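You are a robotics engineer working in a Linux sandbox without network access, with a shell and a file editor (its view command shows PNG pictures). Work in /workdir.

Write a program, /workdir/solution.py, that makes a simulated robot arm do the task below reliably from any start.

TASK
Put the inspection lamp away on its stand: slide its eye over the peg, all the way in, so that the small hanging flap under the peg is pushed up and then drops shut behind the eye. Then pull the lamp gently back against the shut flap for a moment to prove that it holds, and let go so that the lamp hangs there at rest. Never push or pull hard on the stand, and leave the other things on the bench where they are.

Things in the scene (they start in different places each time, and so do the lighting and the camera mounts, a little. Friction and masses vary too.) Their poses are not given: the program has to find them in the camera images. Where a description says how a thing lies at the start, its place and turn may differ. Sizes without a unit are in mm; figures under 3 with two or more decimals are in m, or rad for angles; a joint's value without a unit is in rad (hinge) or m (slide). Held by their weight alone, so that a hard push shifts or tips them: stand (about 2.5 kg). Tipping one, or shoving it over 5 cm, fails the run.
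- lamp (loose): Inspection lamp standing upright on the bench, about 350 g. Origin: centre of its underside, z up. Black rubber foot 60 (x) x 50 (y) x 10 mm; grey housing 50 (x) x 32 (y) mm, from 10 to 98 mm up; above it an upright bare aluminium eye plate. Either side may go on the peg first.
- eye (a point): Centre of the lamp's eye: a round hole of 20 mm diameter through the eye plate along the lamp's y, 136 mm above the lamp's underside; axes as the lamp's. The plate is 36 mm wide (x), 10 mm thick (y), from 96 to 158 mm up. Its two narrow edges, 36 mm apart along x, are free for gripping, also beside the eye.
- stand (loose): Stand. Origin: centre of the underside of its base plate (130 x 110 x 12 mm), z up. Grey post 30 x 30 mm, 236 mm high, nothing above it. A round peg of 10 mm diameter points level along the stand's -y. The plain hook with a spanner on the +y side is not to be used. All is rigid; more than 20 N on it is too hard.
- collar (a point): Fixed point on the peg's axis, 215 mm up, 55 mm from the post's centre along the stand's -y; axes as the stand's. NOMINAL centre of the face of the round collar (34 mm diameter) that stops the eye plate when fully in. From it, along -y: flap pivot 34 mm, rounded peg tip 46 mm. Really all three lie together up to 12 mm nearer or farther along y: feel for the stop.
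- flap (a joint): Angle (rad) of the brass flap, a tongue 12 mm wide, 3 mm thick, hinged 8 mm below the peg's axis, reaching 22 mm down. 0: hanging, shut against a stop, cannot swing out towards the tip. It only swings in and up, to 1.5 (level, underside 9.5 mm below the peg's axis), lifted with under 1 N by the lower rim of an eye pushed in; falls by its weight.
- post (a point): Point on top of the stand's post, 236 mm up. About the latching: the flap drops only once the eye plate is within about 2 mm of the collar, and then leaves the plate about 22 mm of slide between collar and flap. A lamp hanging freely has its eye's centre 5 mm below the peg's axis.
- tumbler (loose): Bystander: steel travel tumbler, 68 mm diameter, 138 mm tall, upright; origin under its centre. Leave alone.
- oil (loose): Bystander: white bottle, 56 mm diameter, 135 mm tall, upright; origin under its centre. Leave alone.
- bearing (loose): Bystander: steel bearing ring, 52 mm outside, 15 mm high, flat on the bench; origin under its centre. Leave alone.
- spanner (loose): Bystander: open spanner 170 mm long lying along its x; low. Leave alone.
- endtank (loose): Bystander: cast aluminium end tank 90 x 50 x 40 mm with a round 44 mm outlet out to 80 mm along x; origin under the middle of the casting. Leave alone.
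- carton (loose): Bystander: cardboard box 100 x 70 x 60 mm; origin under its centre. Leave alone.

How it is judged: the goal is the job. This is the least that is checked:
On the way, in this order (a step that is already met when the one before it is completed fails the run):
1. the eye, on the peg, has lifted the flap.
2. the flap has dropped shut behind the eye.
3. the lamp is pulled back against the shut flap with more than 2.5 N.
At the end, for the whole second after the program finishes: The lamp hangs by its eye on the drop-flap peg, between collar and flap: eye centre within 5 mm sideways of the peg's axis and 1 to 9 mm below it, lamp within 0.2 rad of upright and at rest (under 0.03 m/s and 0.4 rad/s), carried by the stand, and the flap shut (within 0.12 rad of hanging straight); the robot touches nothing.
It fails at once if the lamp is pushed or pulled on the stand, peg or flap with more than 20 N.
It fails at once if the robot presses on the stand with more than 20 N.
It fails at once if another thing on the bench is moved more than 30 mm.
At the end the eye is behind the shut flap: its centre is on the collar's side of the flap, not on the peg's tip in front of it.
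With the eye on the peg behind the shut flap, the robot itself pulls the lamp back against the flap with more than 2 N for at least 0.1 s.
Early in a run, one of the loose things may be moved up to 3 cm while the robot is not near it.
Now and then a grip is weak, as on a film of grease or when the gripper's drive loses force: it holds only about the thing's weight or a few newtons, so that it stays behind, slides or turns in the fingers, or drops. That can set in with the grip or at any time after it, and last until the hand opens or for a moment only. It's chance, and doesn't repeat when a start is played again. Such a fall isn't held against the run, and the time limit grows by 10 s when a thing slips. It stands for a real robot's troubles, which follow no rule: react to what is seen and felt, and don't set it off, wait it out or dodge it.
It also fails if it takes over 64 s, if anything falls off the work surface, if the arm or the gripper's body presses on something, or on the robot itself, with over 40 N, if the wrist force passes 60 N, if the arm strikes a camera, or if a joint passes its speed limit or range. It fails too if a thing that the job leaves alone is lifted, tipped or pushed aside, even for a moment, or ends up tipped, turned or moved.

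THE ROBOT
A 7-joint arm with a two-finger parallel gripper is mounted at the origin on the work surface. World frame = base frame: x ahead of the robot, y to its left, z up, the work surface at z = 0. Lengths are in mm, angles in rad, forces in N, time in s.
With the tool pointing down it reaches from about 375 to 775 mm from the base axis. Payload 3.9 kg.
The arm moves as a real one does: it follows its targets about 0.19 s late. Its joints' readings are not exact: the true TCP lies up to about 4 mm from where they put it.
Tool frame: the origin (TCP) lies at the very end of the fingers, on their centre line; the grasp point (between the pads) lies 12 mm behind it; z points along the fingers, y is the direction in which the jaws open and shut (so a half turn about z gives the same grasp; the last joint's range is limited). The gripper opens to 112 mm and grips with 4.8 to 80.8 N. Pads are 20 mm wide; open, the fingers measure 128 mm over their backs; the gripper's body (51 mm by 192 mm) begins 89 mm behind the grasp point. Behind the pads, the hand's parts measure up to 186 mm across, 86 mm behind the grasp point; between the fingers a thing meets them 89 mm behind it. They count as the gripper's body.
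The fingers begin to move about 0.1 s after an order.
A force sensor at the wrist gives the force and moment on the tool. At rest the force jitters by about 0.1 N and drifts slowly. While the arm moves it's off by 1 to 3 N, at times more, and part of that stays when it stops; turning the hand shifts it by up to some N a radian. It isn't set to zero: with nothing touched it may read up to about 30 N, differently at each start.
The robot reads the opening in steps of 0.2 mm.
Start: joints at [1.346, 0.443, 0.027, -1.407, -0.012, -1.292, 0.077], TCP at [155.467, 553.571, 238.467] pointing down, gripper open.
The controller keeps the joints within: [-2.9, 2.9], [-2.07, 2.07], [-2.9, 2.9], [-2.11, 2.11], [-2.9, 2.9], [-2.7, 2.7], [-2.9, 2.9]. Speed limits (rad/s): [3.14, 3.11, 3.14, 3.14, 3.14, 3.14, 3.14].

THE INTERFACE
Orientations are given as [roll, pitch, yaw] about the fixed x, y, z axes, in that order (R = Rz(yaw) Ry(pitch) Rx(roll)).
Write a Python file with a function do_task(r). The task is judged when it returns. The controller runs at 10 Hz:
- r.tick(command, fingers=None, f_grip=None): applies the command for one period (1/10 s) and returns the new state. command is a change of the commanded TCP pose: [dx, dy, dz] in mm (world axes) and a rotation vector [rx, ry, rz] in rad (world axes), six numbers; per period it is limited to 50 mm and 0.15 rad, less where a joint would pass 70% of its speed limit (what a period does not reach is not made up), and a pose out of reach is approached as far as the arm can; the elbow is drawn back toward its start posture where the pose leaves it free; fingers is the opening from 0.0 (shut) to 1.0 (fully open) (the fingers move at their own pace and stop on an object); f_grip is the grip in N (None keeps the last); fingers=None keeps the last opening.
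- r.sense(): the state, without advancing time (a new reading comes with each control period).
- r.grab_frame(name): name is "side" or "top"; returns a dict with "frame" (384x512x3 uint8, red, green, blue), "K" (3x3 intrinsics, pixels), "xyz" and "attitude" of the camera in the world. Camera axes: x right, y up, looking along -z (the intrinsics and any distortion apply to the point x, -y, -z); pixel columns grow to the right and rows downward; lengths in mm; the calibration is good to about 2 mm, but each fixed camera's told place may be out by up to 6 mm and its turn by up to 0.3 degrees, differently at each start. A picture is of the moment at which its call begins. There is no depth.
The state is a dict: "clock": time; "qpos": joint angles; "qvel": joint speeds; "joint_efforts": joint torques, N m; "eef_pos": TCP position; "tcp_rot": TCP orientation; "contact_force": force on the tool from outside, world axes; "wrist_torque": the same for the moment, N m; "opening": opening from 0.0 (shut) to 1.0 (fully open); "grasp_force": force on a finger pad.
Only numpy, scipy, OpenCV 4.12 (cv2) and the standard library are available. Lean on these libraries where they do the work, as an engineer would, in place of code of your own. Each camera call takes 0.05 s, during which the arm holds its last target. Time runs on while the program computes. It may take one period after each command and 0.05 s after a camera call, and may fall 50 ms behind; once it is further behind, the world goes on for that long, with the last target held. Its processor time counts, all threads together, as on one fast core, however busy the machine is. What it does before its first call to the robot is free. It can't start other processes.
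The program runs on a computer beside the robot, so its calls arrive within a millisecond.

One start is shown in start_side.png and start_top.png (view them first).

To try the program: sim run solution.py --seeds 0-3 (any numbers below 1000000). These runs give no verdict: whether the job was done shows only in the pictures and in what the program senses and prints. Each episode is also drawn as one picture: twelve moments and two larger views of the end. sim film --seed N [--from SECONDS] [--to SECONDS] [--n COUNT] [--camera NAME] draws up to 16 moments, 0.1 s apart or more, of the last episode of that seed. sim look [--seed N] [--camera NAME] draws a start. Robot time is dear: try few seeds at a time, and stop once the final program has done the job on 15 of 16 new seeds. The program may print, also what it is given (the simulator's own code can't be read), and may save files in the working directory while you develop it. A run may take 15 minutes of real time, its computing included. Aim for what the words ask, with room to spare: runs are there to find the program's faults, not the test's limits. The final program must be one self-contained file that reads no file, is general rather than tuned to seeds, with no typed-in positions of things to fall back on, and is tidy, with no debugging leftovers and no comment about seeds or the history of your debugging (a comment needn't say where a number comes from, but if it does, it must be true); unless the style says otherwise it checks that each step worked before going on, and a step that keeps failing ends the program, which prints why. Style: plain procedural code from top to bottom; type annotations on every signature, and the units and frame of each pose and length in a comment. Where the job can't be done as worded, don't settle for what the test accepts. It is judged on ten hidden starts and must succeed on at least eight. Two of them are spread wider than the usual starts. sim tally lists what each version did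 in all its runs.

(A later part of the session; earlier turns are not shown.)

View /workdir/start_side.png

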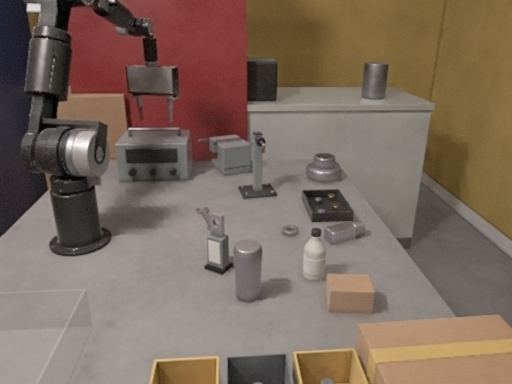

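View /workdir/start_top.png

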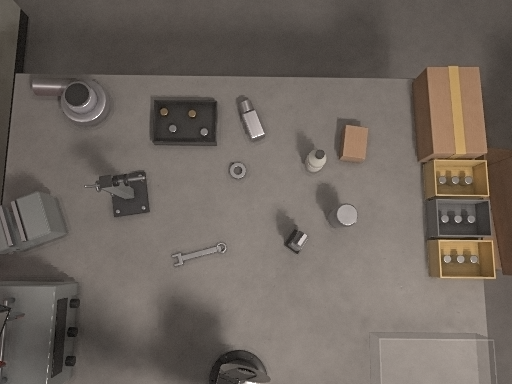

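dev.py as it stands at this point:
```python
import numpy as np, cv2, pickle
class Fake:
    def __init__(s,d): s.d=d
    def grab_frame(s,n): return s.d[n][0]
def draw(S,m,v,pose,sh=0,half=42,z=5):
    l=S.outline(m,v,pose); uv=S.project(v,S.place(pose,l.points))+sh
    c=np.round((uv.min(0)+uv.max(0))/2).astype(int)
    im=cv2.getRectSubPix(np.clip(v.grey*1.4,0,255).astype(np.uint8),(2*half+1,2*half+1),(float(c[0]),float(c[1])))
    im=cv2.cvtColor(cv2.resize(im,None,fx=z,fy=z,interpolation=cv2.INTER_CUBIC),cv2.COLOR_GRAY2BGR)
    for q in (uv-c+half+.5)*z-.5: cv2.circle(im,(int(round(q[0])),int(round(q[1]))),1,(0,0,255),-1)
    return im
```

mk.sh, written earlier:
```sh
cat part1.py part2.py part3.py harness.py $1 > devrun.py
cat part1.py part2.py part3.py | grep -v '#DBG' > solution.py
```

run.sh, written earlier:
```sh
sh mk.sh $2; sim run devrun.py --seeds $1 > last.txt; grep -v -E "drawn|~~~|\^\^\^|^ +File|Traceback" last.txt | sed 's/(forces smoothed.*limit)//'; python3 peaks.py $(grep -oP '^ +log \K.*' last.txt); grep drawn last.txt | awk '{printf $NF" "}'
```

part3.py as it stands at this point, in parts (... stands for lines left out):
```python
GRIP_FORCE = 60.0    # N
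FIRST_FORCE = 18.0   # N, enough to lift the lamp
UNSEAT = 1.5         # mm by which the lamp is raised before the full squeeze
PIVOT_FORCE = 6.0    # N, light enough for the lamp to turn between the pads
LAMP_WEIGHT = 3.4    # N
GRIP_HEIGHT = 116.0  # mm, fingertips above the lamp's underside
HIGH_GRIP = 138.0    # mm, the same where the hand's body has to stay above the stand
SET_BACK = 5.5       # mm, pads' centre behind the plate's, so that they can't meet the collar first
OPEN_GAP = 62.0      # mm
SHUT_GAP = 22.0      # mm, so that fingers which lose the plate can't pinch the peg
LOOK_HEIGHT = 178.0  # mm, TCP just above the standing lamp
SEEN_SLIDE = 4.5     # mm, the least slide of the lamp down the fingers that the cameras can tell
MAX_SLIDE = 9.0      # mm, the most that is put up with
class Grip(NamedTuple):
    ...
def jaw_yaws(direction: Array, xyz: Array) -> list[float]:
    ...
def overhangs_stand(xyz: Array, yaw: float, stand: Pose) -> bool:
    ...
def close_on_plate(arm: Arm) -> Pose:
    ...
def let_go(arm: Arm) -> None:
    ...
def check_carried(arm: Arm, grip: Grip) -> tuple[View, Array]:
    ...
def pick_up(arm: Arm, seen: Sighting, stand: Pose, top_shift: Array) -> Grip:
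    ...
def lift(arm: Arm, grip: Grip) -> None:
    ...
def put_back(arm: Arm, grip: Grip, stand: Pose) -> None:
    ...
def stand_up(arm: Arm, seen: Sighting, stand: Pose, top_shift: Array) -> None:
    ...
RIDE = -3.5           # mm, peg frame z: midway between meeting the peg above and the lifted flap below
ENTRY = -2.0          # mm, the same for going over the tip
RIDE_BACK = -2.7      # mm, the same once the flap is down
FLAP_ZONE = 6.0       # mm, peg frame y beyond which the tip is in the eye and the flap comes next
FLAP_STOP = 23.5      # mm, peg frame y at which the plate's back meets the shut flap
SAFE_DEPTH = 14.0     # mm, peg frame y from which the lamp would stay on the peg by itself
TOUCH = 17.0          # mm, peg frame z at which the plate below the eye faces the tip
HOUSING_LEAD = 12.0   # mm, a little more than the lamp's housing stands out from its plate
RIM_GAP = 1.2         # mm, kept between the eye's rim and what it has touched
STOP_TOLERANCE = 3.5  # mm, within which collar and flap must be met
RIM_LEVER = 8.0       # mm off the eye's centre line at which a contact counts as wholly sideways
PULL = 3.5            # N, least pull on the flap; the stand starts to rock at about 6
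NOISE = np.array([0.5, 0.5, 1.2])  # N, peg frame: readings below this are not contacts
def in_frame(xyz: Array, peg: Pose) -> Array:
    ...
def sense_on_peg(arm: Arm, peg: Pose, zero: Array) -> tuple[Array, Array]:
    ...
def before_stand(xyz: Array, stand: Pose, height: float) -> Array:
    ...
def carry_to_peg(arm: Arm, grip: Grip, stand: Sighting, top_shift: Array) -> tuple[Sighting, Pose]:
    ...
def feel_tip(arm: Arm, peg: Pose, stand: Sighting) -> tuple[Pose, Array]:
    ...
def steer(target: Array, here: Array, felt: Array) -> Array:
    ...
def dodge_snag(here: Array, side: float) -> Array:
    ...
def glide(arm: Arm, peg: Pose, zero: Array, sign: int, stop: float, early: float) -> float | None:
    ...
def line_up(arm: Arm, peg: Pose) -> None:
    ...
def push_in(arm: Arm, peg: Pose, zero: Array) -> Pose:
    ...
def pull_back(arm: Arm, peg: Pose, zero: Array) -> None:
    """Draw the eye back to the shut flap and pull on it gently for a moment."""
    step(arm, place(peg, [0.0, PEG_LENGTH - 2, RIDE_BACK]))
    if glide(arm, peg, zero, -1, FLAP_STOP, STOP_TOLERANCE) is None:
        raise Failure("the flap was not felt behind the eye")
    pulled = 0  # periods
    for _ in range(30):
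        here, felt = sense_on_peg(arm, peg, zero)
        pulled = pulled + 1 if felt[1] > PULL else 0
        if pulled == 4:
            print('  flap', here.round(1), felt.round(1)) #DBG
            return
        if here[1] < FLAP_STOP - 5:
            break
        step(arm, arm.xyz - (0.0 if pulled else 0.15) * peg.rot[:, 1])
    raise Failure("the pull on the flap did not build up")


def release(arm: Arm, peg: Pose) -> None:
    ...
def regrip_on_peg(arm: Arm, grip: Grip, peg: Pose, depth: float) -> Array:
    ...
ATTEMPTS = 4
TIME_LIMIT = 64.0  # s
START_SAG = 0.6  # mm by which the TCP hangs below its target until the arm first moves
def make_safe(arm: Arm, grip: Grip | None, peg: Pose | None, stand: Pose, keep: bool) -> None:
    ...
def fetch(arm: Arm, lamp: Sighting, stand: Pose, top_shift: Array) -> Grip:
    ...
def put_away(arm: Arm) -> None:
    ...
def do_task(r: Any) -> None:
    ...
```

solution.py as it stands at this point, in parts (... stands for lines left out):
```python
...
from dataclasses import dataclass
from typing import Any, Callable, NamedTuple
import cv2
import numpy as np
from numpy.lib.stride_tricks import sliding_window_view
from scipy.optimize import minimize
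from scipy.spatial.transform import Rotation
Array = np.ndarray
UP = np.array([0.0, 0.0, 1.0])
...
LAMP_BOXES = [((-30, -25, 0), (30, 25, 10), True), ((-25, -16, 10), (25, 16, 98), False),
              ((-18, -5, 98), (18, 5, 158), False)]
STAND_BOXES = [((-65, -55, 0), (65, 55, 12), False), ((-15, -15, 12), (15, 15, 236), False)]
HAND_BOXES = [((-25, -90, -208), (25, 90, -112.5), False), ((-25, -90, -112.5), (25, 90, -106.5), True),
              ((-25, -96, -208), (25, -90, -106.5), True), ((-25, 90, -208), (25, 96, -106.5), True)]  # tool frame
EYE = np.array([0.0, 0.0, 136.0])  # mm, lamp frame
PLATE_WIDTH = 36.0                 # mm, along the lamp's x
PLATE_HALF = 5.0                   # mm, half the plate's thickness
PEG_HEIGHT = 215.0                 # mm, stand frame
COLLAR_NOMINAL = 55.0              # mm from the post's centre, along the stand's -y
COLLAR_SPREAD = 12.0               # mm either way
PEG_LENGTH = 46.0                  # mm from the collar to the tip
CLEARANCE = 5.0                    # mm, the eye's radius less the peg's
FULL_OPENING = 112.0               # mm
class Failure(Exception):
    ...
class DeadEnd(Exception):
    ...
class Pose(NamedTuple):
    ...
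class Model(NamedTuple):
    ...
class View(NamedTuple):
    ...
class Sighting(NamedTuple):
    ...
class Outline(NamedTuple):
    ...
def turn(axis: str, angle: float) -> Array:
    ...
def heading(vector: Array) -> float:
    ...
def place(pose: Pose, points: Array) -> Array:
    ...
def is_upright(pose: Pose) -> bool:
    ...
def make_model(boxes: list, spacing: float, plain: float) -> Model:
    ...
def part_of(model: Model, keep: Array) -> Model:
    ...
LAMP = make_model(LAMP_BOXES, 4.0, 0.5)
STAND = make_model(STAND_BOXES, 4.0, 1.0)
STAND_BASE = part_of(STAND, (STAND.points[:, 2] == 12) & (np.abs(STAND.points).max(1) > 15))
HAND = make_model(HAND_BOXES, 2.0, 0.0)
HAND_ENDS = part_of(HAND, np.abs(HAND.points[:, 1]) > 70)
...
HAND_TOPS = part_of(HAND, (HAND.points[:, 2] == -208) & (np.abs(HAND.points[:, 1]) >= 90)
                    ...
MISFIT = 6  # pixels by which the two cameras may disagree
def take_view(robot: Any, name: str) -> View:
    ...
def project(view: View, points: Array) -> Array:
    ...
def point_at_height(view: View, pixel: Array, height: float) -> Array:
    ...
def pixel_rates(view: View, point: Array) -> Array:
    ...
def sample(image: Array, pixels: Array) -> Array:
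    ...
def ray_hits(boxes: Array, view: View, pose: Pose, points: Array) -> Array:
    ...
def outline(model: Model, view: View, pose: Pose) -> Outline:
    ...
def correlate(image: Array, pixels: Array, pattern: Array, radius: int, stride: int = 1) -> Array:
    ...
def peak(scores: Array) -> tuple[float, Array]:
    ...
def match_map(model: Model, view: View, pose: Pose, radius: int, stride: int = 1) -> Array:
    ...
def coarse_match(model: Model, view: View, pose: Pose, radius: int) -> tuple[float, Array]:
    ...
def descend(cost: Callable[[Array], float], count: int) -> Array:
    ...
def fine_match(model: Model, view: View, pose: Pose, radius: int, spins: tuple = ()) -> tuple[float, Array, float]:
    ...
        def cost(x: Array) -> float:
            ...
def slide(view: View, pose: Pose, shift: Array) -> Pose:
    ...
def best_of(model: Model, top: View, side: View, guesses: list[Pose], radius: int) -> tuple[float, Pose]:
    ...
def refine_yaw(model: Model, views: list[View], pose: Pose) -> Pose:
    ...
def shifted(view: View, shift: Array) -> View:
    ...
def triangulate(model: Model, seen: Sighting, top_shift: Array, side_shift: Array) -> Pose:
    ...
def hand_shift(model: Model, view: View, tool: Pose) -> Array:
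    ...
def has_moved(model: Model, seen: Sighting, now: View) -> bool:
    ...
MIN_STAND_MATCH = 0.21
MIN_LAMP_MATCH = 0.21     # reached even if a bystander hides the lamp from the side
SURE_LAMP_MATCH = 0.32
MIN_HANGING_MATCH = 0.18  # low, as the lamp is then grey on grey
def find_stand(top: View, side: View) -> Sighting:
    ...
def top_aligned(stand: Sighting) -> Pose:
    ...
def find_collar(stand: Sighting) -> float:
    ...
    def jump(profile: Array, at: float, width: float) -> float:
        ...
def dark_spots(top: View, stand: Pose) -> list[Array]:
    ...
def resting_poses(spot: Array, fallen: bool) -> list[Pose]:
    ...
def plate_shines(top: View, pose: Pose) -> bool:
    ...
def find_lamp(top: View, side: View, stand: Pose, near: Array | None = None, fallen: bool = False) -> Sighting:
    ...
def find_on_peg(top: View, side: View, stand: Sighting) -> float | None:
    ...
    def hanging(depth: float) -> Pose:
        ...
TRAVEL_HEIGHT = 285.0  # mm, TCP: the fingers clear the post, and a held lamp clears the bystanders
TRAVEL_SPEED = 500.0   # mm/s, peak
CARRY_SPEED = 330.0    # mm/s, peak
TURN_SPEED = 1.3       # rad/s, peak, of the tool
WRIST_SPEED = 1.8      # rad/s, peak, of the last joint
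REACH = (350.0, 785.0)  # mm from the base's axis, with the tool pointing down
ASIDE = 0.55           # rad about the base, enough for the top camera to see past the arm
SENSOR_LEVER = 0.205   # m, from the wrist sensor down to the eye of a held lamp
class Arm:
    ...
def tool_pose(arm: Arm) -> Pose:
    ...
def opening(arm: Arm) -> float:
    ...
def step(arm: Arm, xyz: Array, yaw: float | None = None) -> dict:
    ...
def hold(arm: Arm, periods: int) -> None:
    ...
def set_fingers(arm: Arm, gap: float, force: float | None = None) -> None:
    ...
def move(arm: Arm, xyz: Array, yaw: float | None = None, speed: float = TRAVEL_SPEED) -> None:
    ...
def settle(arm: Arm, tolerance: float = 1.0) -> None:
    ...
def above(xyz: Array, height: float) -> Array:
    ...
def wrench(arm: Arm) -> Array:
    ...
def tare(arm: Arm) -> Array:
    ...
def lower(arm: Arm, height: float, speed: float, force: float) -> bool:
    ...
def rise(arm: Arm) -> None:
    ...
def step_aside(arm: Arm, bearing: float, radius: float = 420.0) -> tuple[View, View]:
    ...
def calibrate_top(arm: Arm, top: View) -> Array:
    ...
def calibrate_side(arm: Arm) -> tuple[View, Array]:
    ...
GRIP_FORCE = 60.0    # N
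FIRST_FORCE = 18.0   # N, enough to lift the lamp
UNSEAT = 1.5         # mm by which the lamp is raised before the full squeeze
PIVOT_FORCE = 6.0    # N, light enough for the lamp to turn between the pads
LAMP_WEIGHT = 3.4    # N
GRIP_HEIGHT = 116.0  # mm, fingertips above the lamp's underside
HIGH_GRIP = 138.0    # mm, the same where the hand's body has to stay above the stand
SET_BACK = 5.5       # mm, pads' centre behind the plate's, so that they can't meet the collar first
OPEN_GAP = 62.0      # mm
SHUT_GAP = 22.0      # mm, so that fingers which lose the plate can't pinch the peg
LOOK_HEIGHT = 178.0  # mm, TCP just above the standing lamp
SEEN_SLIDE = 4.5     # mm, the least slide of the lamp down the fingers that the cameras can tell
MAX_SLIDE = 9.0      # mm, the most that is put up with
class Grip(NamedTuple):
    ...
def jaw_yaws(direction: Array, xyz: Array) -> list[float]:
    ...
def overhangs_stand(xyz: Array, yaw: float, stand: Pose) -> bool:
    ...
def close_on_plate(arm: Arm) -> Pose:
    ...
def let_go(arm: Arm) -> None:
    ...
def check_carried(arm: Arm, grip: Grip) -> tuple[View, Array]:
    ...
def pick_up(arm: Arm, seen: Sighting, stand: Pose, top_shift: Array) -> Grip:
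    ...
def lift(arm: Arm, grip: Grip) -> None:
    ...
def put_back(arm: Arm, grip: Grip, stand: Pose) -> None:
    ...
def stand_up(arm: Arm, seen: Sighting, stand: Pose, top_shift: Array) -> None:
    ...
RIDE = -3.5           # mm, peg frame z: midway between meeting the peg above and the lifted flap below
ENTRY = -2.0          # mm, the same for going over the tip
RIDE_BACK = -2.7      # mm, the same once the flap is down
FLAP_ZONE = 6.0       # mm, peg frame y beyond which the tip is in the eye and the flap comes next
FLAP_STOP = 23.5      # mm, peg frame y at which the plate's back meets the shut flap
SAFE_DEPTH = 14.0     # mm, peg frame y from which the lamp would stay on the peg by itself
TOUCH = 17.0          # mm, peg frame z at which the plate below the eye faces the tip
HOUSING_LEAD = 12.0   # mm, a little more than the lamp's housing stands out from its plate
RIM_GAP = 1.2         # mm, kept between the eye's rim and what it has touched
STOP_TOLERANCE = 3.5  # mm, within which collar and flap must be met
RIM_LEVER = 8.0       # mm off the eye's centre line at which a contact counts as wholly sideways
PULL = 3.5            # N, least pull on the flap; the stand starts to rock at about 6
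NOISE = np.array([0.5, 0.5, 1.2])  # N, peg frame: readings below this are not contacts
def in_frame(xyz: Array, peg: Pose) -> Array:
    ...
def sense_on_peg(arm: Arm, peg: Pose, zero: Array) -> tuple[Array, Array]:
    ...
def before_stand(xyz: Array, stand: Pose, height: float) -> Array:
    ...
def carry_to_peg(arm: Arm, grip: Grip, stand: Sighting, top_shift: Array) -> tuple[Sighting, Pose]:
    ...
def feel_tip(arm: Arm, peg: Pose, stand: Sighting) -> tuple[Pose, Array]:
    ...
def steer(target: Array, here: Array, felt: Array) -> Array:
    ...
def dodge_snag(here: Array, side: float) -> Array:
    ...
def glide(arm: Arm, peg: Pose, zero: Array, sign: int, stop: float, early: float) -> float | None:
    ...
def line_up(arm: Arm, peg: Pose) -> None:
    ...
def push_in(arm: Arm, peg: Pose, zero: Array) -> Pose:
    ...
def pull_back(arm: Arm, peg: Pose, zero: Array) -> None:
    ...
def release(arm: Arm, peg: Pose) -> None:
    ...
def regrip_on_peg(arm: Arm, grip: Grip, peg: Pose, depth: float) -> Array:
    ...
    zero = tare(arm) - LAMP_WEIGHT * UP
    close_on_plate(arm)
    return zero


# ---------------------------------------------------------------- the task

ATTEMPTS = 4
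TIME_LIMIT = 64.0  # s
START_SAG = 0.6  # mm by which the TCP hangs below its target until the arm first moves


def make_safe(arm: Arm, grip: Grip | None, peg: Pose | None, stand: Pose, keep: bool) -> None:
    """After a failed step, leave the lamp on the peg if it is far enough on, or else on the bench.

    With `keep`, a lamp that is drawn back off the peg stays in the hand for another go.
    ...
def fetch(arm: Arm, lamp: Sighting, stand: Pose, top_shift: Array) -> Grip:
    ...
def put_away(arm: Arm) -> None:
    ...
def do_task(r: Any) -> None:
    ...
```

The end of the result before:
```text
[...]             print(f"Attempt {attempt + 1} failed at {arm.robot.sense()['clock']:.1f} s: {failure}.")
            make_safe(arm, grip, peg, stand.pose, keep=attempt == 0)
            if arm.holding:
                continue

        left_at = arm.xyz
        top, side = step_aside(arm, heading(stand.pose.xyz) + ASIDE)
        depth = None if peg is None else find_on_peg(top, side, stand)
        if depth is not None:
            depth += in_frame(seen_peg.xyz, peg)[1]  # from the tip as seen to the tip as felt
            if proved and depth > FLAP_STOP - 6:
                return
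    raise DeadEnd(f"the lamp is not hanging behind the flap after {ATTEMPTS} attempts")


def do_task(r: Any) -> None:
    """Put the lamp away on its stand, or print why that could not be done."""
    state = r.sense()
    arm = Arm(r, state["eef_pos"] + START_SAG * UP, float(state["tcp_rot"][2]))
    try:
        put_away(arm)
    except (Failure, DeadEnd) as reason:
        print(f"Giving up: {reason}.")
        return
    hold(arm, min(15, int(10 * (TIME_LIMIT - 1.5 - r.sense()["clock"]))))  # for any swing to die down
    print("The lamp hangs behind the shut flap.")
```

```bash
cd /workdir && python3 - <<'E'
s=open('part3.py').read()
a='''            print('  flap', here.round(1), felt.round(1)) #DBG
'''
assert a in s
s=s.replace(a,a+'''            print(f"The flap holds a pull of {felt[1]:.1f} N, {PEG_LENGTH - here[1]:.1f} mm back from the collar.")
''')
s=s.replace('''ATTEMPTS = 4
TIME_LIMIT = 64.0  # s
START_SAG = 0.6  # mm''','''ATTEMPTS = 4
TIME_LIMIT = 64.0  # s
START_SAG = 0.6    # mm''')
open('part3.py','w').write(s)
E
sh mk.sh; awk 'length>120{print FNR": "length}' solution.py; md5sum solution.py; sim run solution.py --seeds 100-103
```

```text
828273853a6f8cabc97f448b19416ac1  solution.py
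seed 100: ran (38.52 s, 0.67 s of it while the program computed)
  peaks (forces smoothed over 0.04 s; joint_speed as a share of its limit): {'wrist_N': 8.86, 'joint_speed': 0.49}
  printed:
    The stand has been moved: looking again.
    The flap holds a pull of 4.9 N, 21.3 mm back from the collar.
    The lamp hangs behind the shut flap.
seed 101: ran (38.18 s, 0.53 s of it while the program computed)
  peaks (forces smoothed over 0.04 s; joint_speed as a share of its limit): {'wrist_N': 26.74, 'joint_speed': 0.44}
  printed:
    The lamp has been moved: looking again.
    The flap holds a pull of 5.8 N, 22.9 mm back from the collar.
    The lamp hangs behind the shut flap.
seed 102: ran (41.07 s, 0.32 s of it while the program computed)
  peaks (forces smoothed over 0.04 s; joint_speed as a share of its limit): {'wrist_N': 21.79, 'joint_speed': 0.31}
  printed:
    The lamp has been moved: looking again.
    The flap holds a pull of 5.3 N, 22.4 mm back from the collar.
    The lamp hangs behind the shut flap.
seed 103: stopped at 64.00 s: out of time (64.0 s, 0.82 s of it while the program computed)
  peaks (forces smoothed over 0.04 s; joint_speed as a share of its limit): {'wrist_N': 21.07, 'joint_speed': 0.43}
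  printed:
    The stand has been moved: looking again.
    Attempt 1 failed at 22.6 s: the peg's tip was not felt.
    Attempt 2 failed at 30.6 s: the peg's tip was not felt.
    Attempt 3 failed at 54.0 s: the peg's tip was not felt.
seed 100 drawn, picture: /workdir/pics/film_70_100.png
seed 101 drawn, picture: /workdir/pics/film_70_101.png
seed 102 drawn, picture: /workdir/pics/film_70_102.png
seed 103 drawn, picture: /workdir/pics/film_70_103.png
4 run
```

```bash
cd /workdir && sh run.sh 101,103 | grep -v -E "^ +(printed|stands)"
```

View /workdir/pics/film_70_103.png

```text
seed 101: ran (38.38 s, 0.92 s of it while the program computed)
  peaks : {'wrist_N': 26.62, 'joint_speed': 0.44}
      hand 0.56 [0.51 0.27]
      found 0.41 [ 506. -154.    0.] [0. 0. 1.]
      hand 0.40 [-2.02  1.44]
    The lamp has been moved: looking again.
      found 0.41 [ 483. -172.    0.] [0. 0. 1.]
      hand 0.38 [-1.92  1.43]
      lamp [ 482.9 -171.7    0. ] [ 484.2 -170.1    0. ] yaws 1.80 1.63
      hand 0.41 [-1.98  1.36]
      inhand [0.28 0.3  0.3  0.23 0.12 0.1  0.1  0.06 0.05] [0.47 0.66] op 35.5 f 60
      hand 0.36 [-1.1   1.17]
      inhand [0.3  0.33 0.27 0.11 0.06 0.02 0.02 0.06 0.05] [ 0.72 -0.29] op 35.5 f 60
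      stand [610.9 257.1   0. ] [614.  257.8  -0. ] 0.06 51.0
      tip [ 0.2  3.3 17. ]
      collar [-2.5 45.9 -3.8] [-2.3 45.8 -3.8] [-0.1 -2.6  0.2]
      flap [ 1.  23.  -2.8] [-0.2  5.9  0.6]
    The flap holds a pull of 5.9 N, 23.0 mm back from the collar.
      onpeg 0.39 [ 0.4 35.8  0. ]
      depth 32.8
    The lamp hangs behind the shut flap.
    END t=37.1
    log 3702_-295
seed 103: stopped at 74.00 s: out of time (74.0 s, 1.41 s of it while the program computed)
  peaks : {'wrist_N': 14.63, 'joint_speed': 0.43}
      hand 0.55 [-3.39  0.4 ]
      found 0.43 [460.  33.   0.] [0. 0. 1.]
      hand 0.50 [-3.42 -2.82]
      lamp [460.3  32.5   0. ] [461.3  26.1   0. ] yaws 0.04 0.27
      hand 0.52 [-3.49 -2.71]
      inhand [0.06 0.1  0.14 0.16 0.3  0.37 0.37 0.31 0.21] [0.29 7.67] op 36.0 f 9
    Attempt 1 failed at 10.0 s: the lamp has slid about 30 mm in the fingers.
      found 0.41 [460.  36.   0.] [0. 0. 1.]
      hand 0.50 [-3.65 -2.8 ]
      lamp [460.4  35.6   0. ] [461.8  26.8   0. ] yaws 0.00 0.27
      hand 0.52 [-3.63 -2.59]
      inhand [0.33 0.33 0.31 0.22 0.18 0.18 0.13 0.1  0.08] [0.12 0.11] op 35.5 f 60
      hand 0.47 [-2.89 -2.54]
      inhand [0.33 0.32 0.29 0.15 0.1  0.1  0.1  0.08 0.08] [-0.15 -0.47] op 35.5 f 60
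    The stand has been moved: looking again.
      hand 0.47 [-2.89 -2.45]
      inhand [0.33 0.33 0.29 0.13 0.07 0.11 0.12 0.1  0.14] [-0.37  0.09] op 35.5 f 60
      stand [592.2 275.7   0. ] [592.1 270.3  -2.7] -1.32 51.0
    Attempt 2 failed at 33.1 s: the peg's tip was not felt.
      onpeg 0.08 [-2.7 48.4  0. ]
      found 0.41 [460.  35.   0.] [0. 0. 1.]
      hand 0.52 [-3.71 -2.87]
      lamp [460.4  35.5   0. ] [462.3  27.    0. ] yaws -0.01 0.25
      hand 0.54 [-3.78 -2.71]
      inhand [0.32 0.32 0.3  0.21 0.17 0.18 0.14 0.1  0.08] [0.12 0.23] op 35.5 f 60
      hand 0.47 [-2.84 -2.38]
      inhand [0.32 0.32 0.28 0.13 0.09 0.12 0.13 0.09 0.14] [-0.51 -0.06] op 35.5 f 60
      stand [592.2 275.7   0. ] [591.9 270.3  -3.1] -1.32 51.0
    Attempt 3 failed at 56.7 s: the peg's tip was not felt.
      onpeg 0.08 [-3.1 48.5  0. ]
      found 0.42 [460.  35.   0.] [0. 0. 1.]
      hand 0.52 [-3.72 -2.87]
      lamp [460.4  35.2   0. ] [462.3  26.4   0. ] yaws -0.01 0.25
      hand 0.54 [-3.83 -2.64]
      inhand [0.31 0.31 0.3  0.22 0.17 0.17 0.13 0.1  0.07] [0.24 0.19] op 35.5 f 60
    m, np.array([radius * np.cos(bearing), radius * np.sin(bearing), height]), yaw)
        state = arm.robot.tick([*(xyz - arm.xyz), 0.0, 0.0, yaw - arm.yaw])
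        o=r.tick(c,fingers=fingers,f_grip=f_grip); s.cmd=s.cmd+np.array(c[:3]); s.log.append(dict(o,cmd=s.cmd,tag=s.tag or '/'.join(st[::-1]))); return o
    Over: ended
    
    END t=73.9
    log 3758_-307
2 run
3702_-295 set_fingers@1.0 calibrate_top@1.1 fetch@4.3 lift@12.3 carry_to_peg@14.1 feel_tip@16.1[0.6 2.  2.2] line_up@20.1 push_in@20.9[2.  3.2 2. ] pull_back@27.3[1.1 5.9 2.8] release@30.8[0.4 6.  3.5] step_aside@34.0 hold@35.7
/workdir/pics/film_72_101.png /workdir/pics/film_72_103.png
```

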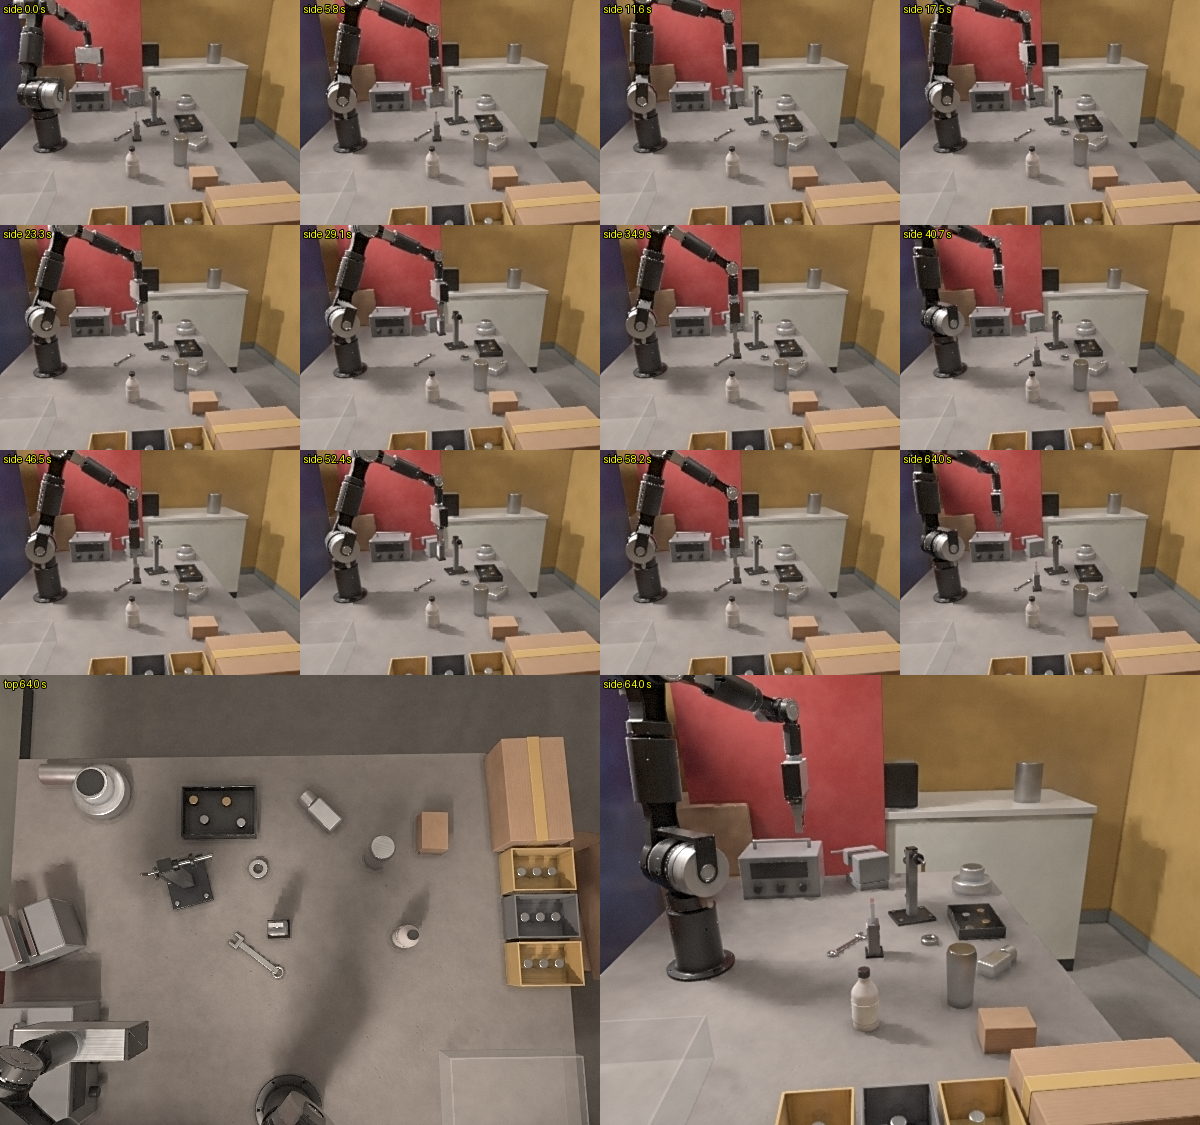

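```bash
cd /workdir && export OMP_NUM_THREADS=1 OPENBLAS_NUM_THREADS=1; cat > t23.py <<'E'
import solution as S, glob
from dev import *
np.set_printoptions(precision=2,suppress=True,linewidth=200)
L=pickle.load(open('data/r3702_-295.pkl','rb'))['log']
F=np.array([l['contact_force'] for l in L]);F-=np.median(F,0);i=np.linalg.norm(F,axis=1).argmax()
for j in range(i-8,i+6): print(' %.1f'%L[j]['clock'],F[j],L[j]['eef_pos'],L[j]['cmd'],'%.1f %.0f'%(L[j]['opening']*112,L[j]['grasp_force']),L[j]['tag'])
def ridge(top,pose):
    out=np.arange(30.,115.);ac=np.arange(-12.,13.)
    grid=np.stack(np.broadcast_arrays(ac[:,None],-out,215.),-1)
    st=np.log(S.sample(top.grey,S.project(top,S.place(pose,grid))).clip(0)+20)
    r=st[6:-6].max(0)-np.maximum(st[:6].min(0),st[-6:].min(0))
    return r[(out>=68)&(out<=88)].mean()
for f in sorted(glob.glob('data/r[0-9]*.pkl')):
  sh=pickle.load(open(f,'rb'))['shots']
  for i in range(len(sh)-3):
    if not(sh[i][0]=='top' and sh[i+1][0]=='side' and sh[i+1][1]['clock']-sh[i][1]['clock']<.3 and (i==0 or sh[i][1]['opening']<.4)): continue
    fk=Fake({'top':[sh[i][2]],'side':[sh[i+1][2]]})
    top,side=S.take_view(fk,'top'),S.take_view(fk,'side'); st=S.find_stand(top,side);o=[]
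    for q in range(4):
        sc,p=S.best_of(S.STAND,top,side,[S.Pose(st.pose.xyz,S.turn('z',q*np.pi/2+a)@st.pose.rot) for a in(-.05,0,.05)],5)
        o.append('%5.2f: %.2f %.2f'%(S.heading(p.rot[:,0]),sc,ridge(top,p)))
    print(f[5:-4].ljust(11),i,' | '.join(o))
E
python3 t23.py
```

```text
 11.4 [-0.26  0.    2.97] [ 485.61 -175.12  115.81] [ 485.49 -175.46  115.4 ] 54.2 0 put_away/fetch/pick_up/close_on_plate/hold/step
 11.5 [-0.15 -0.05  2.94] [ 485.54 -175.12  115.62] [ 485.49 -175.46  115.4 ] 42.4 0 put_away/fetch/pick_up/close_on_plate/hold/step
 11.6 [-1.25  0.1   6.62] [ 485.43 -175.23  115.5 ] [ 485.49 -175.46  115.4 ] 35.8 18 put_away/fetch/pick_up/close_on_plate/hold/step
 11.7 [-2.6   0.68 10.98] [ 485.5  -175.32  115.51] [ 485.49 -175.46  115.4 ] 35.8 18 put_away/fetch/pick_up/close_on_plate/hold/step
 11.8 [-3.73  1.33 15.38] [ 485.54 -175.42  115.5 ] [ 485.49 -175.46  116.9 ] 35.8 18 put_away/fetch/pick_up/close_on_plate/step
 11.9 [-4.62  1.85 19.37] [ 485.61 -175.51  115.49] [ 485.49 -175.46  116.9 ] 35.8 18 put_away/fetch/pick_up/close_on_plate/hold/step
 12.0 [-5.5   2.57 23.55] [ 485.67 -175.59  115.48] [ 485.49 -175.46  116.9 ] 35.5 60 put_away/fetch/pick_up/close_on_plate/set_fingers
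 12.1 [-5.02  2.48 25.38] [ 485.62 -175.56  115.46] [ 485.49 -175.46  116.9 ] 35.5 60 put_away/fetch/pick_up/close_on_plate/hold/step
 12.2 [-5.37  2.79 28.03] [ 485.6  -175.59  115.45] [ 485.49 -175.46  116.9 ] 35.5 60 put_away/fetch/pick_up/close_on_plate/hold/step
 12.3 [-4.48  2.32 22.99] [ 485.62 -175.57  115.46] [ 485.49 -175.46  119.5 ] 35.5 60 put_away/lift/move/step
 12.4 [-0.67  0.54  5.13] [ 485.65 -175.34  115.59] [ 485.49 -175.46  125.7 ] 35.5 60 put_away/lift/move/step
 12.5 [ 0.39 -0.24 -0.72] [ 483.76 -174.53  116.83] [ 485.49 -175.46  133.1 ] 35.5 60 put_away/lift/move/step
 12.6 [-0.57 -0.27 -0.87] [ 482.3  -174.17  122.88] [ 485.49 -175.46  139.3 ] 35.5 60 put_away/lift/move/step
 12.7 [ 0.54 -0.2   0.09] [ 484.23 -174.83  131.55] [ 485.49 -175.46  141.9 ] 35.5 60 put_away/lift/move/step
r3520_-316  0 -0.18: 0.49 0.96 |  1.39: 0.32 0.01 |  2.96: 0.49 0.01 | -1.75: 0.32 0.01
r3520_-316  6 -0.18: 0.49 0.92 |  1.39: 0.34 0.00 |  2.96: 0.49 0.01 | -1.75: 0.34 0.00
r3562_-352  0 -0.29: 0.37 0.65 |  1.28: 0.24 -0.01 |  2.85: 0.37 0.01 | -1.87: 0.24 0.00
r3597_-344  0  0.05: 0.40 0.08 |  1.72: 0.30 0.01 | -3.09: 0.40 0.01 | -1.42: 0.30 -0.00
r3621_-303  0 -0.34: 0.38 0.73 |  1.28: 0.26 -0.00 |  2.80: 0.38 0.01 | -1.87: 0.26 0.01
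r3626_-182  0 -0.32: 0.38 0.52 |  1.25: 0.27 0.02 |  2.82: 0.38 0.00 | -1.89: 0.27 -0.01
r3627_-373  6  0.33: 0.32 0.24 |  1.90: 0.28 -0.00 | -2.82: 0.32 0.00 | -1.25: 0.28 -0.00
r3651_-103  0 -0.21: 0.38 0.99 |  1.46: 0.25 0.00 |  2.93: 0.38 -0.01 | -1.68: 0.25 0.01
r3655_-228  0  0.20: 0.41 0.19 |  1.77: 0.29 0.01 | -2.95: 0.41 0.01 | -1.37: 0.29 0.03
r3659_-135  0  0.13: 0.31 0.23 |  1.70: 0.22 0.01 | -3.02: 0.31 0.01 | -1.45: 0.22 0.00
r3661_-62   0 -0.12: 0.36 0.62 |  1.50: 0.24 0.01 |  3.02: 0.36 0.01 | -1.64: 0.24 0.00
r3669_-101  0 -0.01: 0.42 0.71 |  1.56: 0.27 -0.01 |  3.13: 0.42 0.00 | -1.58: 0.27 0.01
r3669_-101  6 -0.01: 0.47 0.71 |  1.56: 0.29 -0.00 |  3.13: 0.47 0.00 | -1.59: 0.29 -0.00
r3687_-410  0  0.06: 0.37 0.62 |  1.63: 0.23 0.01 | -3.08: 0.37 0.01 | -1.51: 0.23 0.01
r3687_-410  6  0.06: 0.36 0.67 |  1.63: 0.24 0.00 | -3.08: 0.36 0.01 | -1.51: 0.24 0.02
r3702_-295  0  0.06: 0.46 0.65 |  1.58: 0.29 0.00 | -3.08: 0.46 0.01 | -1.56: 0.29 0.38
r3748_-155  0 -0.24: 0.45 0.70 |  1.33: 0.30 0.01 |  2.90: 0.45 0.01 | -1.81: 0.30 0.01
r3758_-307  0 -1.30: 0.31 -0.04 |  0.22: 0.44 0.88 |  1.84: 0.31 0.00 | -2.92: 0.44 0.00
r3758_-307  10 -1.27: 0.34 0.31 |  0.25: 0.47 0.99 |  1.87: 0.34 0.00 | -2.89: 0.47 0.00
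r3758_-395  0 -0.30: 0.36 0.69 |  1.28: 0.21 -0.00 |  2.85: 0.36 0.01 | -1.87: 0.21 0.01
r3758_-395  6 -0.29: 0.39 0.54 |  1.28: 0.24 -0.00 |  2.86: 0.39 0.00 | -1.86: 0.24 0.01
r3772_-24   0 -0.02: 0.27 0.65 |  1.55: 0.22 0.00 |  3.12: 0.27 0.01 | -1.59: 0.22 0.01
r3779_-187  0 -0.28: 0.45 0.65 |  1.29: 0.28 0.01 |  2.86: 0.45 0.00 | -1.85: 0.28 -0.00
r3779_-187  6 -0.29: 0.42 0.64 |  1.28: 0.28 -0.01 |  2.85: 0.42 0.01 | -1.86: 0.28 -0.00
r3808_-261  0 -0.13: 0.43 0.63 |  1.49: 0.27 0.01 |  3.01: 0.43 0.00 | -1.65: 0.27 0.00
r3821_-318  0  0.30: 0.41 0.82 |  1.93: 0.26 0.00 | -2.84: 0.41 0.00 | -1.22: 0.26 0.01
r3821_-318  6  0.30: 0.36 0.50 |  1.92: 0.22 -0.01 | -2.84: 0.36 0.00 | -1.22: 0.22 0.00
r3843_-91   0 -0.06: 0.41 0.62 |  1.56: 0.25 -0.00 |  3.08: 0.41 0.01 | -1.58: 0.25 -0.01
r3843_-91   13 -0.04: 0.37 0.55 |  1.53: 0.24 0.01 |  3.10: 0.37 0.01 | -1.61: 0.24 -0.00
r3860_-277  0 -0.17: 0.49 1.05 |  1.35: 0.33 0.02 |  2.97: 0.49 0.00 | -1.80: 0.33 0.00
r3863_-226  0  0.26: 0.35 0.18 |  1.83: 0.23 0.00 | -2.88: 0.35 0.02 | -1.31: 0.23 0.00
r3863_-226  13  0.21: 0.34 0.13 |  1.88: 0.21 0.00 | -2.93: 0.34 0.00 | -1.26: 0.21 0.01
r3869_-290  0 -0.34: 0.39 0.74 |  1.23: 0.25 0.01 |  2.80: 0.39 0.00 | -1.91: 0.25 -0.01
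r3870_-60   0 -0.29: 0.40 0.85 |  1.24: 0.28 0.01 |  2.86: 0.40 0.01 | -1.91: 0.28 0.00
r3870_-60   6 -0.30: 0.37 0.82 |  1.27: 0.28 0.02 |  2.84: 0.37 -0.00 | -1.87: 0.28 0.01
r3871_-137  0  0.20: 0.42 0.74 |  1.77: 0.26 0.00 | -2.94: 0.42 0.01 | -1.37: 0.26 0.01
r3875_-53   0  0.00: 0.43 0.65 |  1.58: 0.26 -0.00 | -3.14: 0.43 0.01 | -1.57: 0.26 0.00
r3887_-299  0 -0.29: 0.29 0.54 |  1.23: 0.21 0.00 |  2.85: 0.29 0.00 | -1.91: 0.21 -0.00
r3887_-299  6 -0.31: 0.30 0.45 |  1.31: 0.22 0.01 |  2.83: 0.30 0.01 | -1.83: 0.22 0.01
r3895_-250  0 -0.17: 0.41 0.58 |  1.45: 0.30 0.01 |  2.97: 0.41 0.00 | -1.69: 0.30 0.01
r3911_-387  0 -0.16: 0.38 1.03 |  1.41: 0.28 0.01 |  2.98: 0.38 -0.00 | -1.73: 0.28 0.01
r3920_-319  0 -0.26: 0.38 0.92 |  1.31: 0.26 -0.00 |  2.88: 0.38 0.00 | -1.83: 0.26 0.00
r3920_-319  6 -0.26: 0.40 0.95 |  1.36: 0.25 0.00 |  2.88: 0.40 0.00 | -1.78: 0.25 0.00
r3923_-363  0 -0.04: 0.40 0.90 |  1.48: 0.25 -0.00 |  3.10: 0.40 0.01 | -1.66: 0.25 0.01
r3932_-104  0 -0.09: 0.48 0.99 |  1.48: 0.31 0.00 |  3.05: 0.48 0.00 | -1.66: 0.31 0.01
r3932_-104  6 -0.09: 0.49 0.99 |  1.48: 0.34 0.01 |  3.05: 0.49 0.00 | -1.66: 0.34 0.01
```

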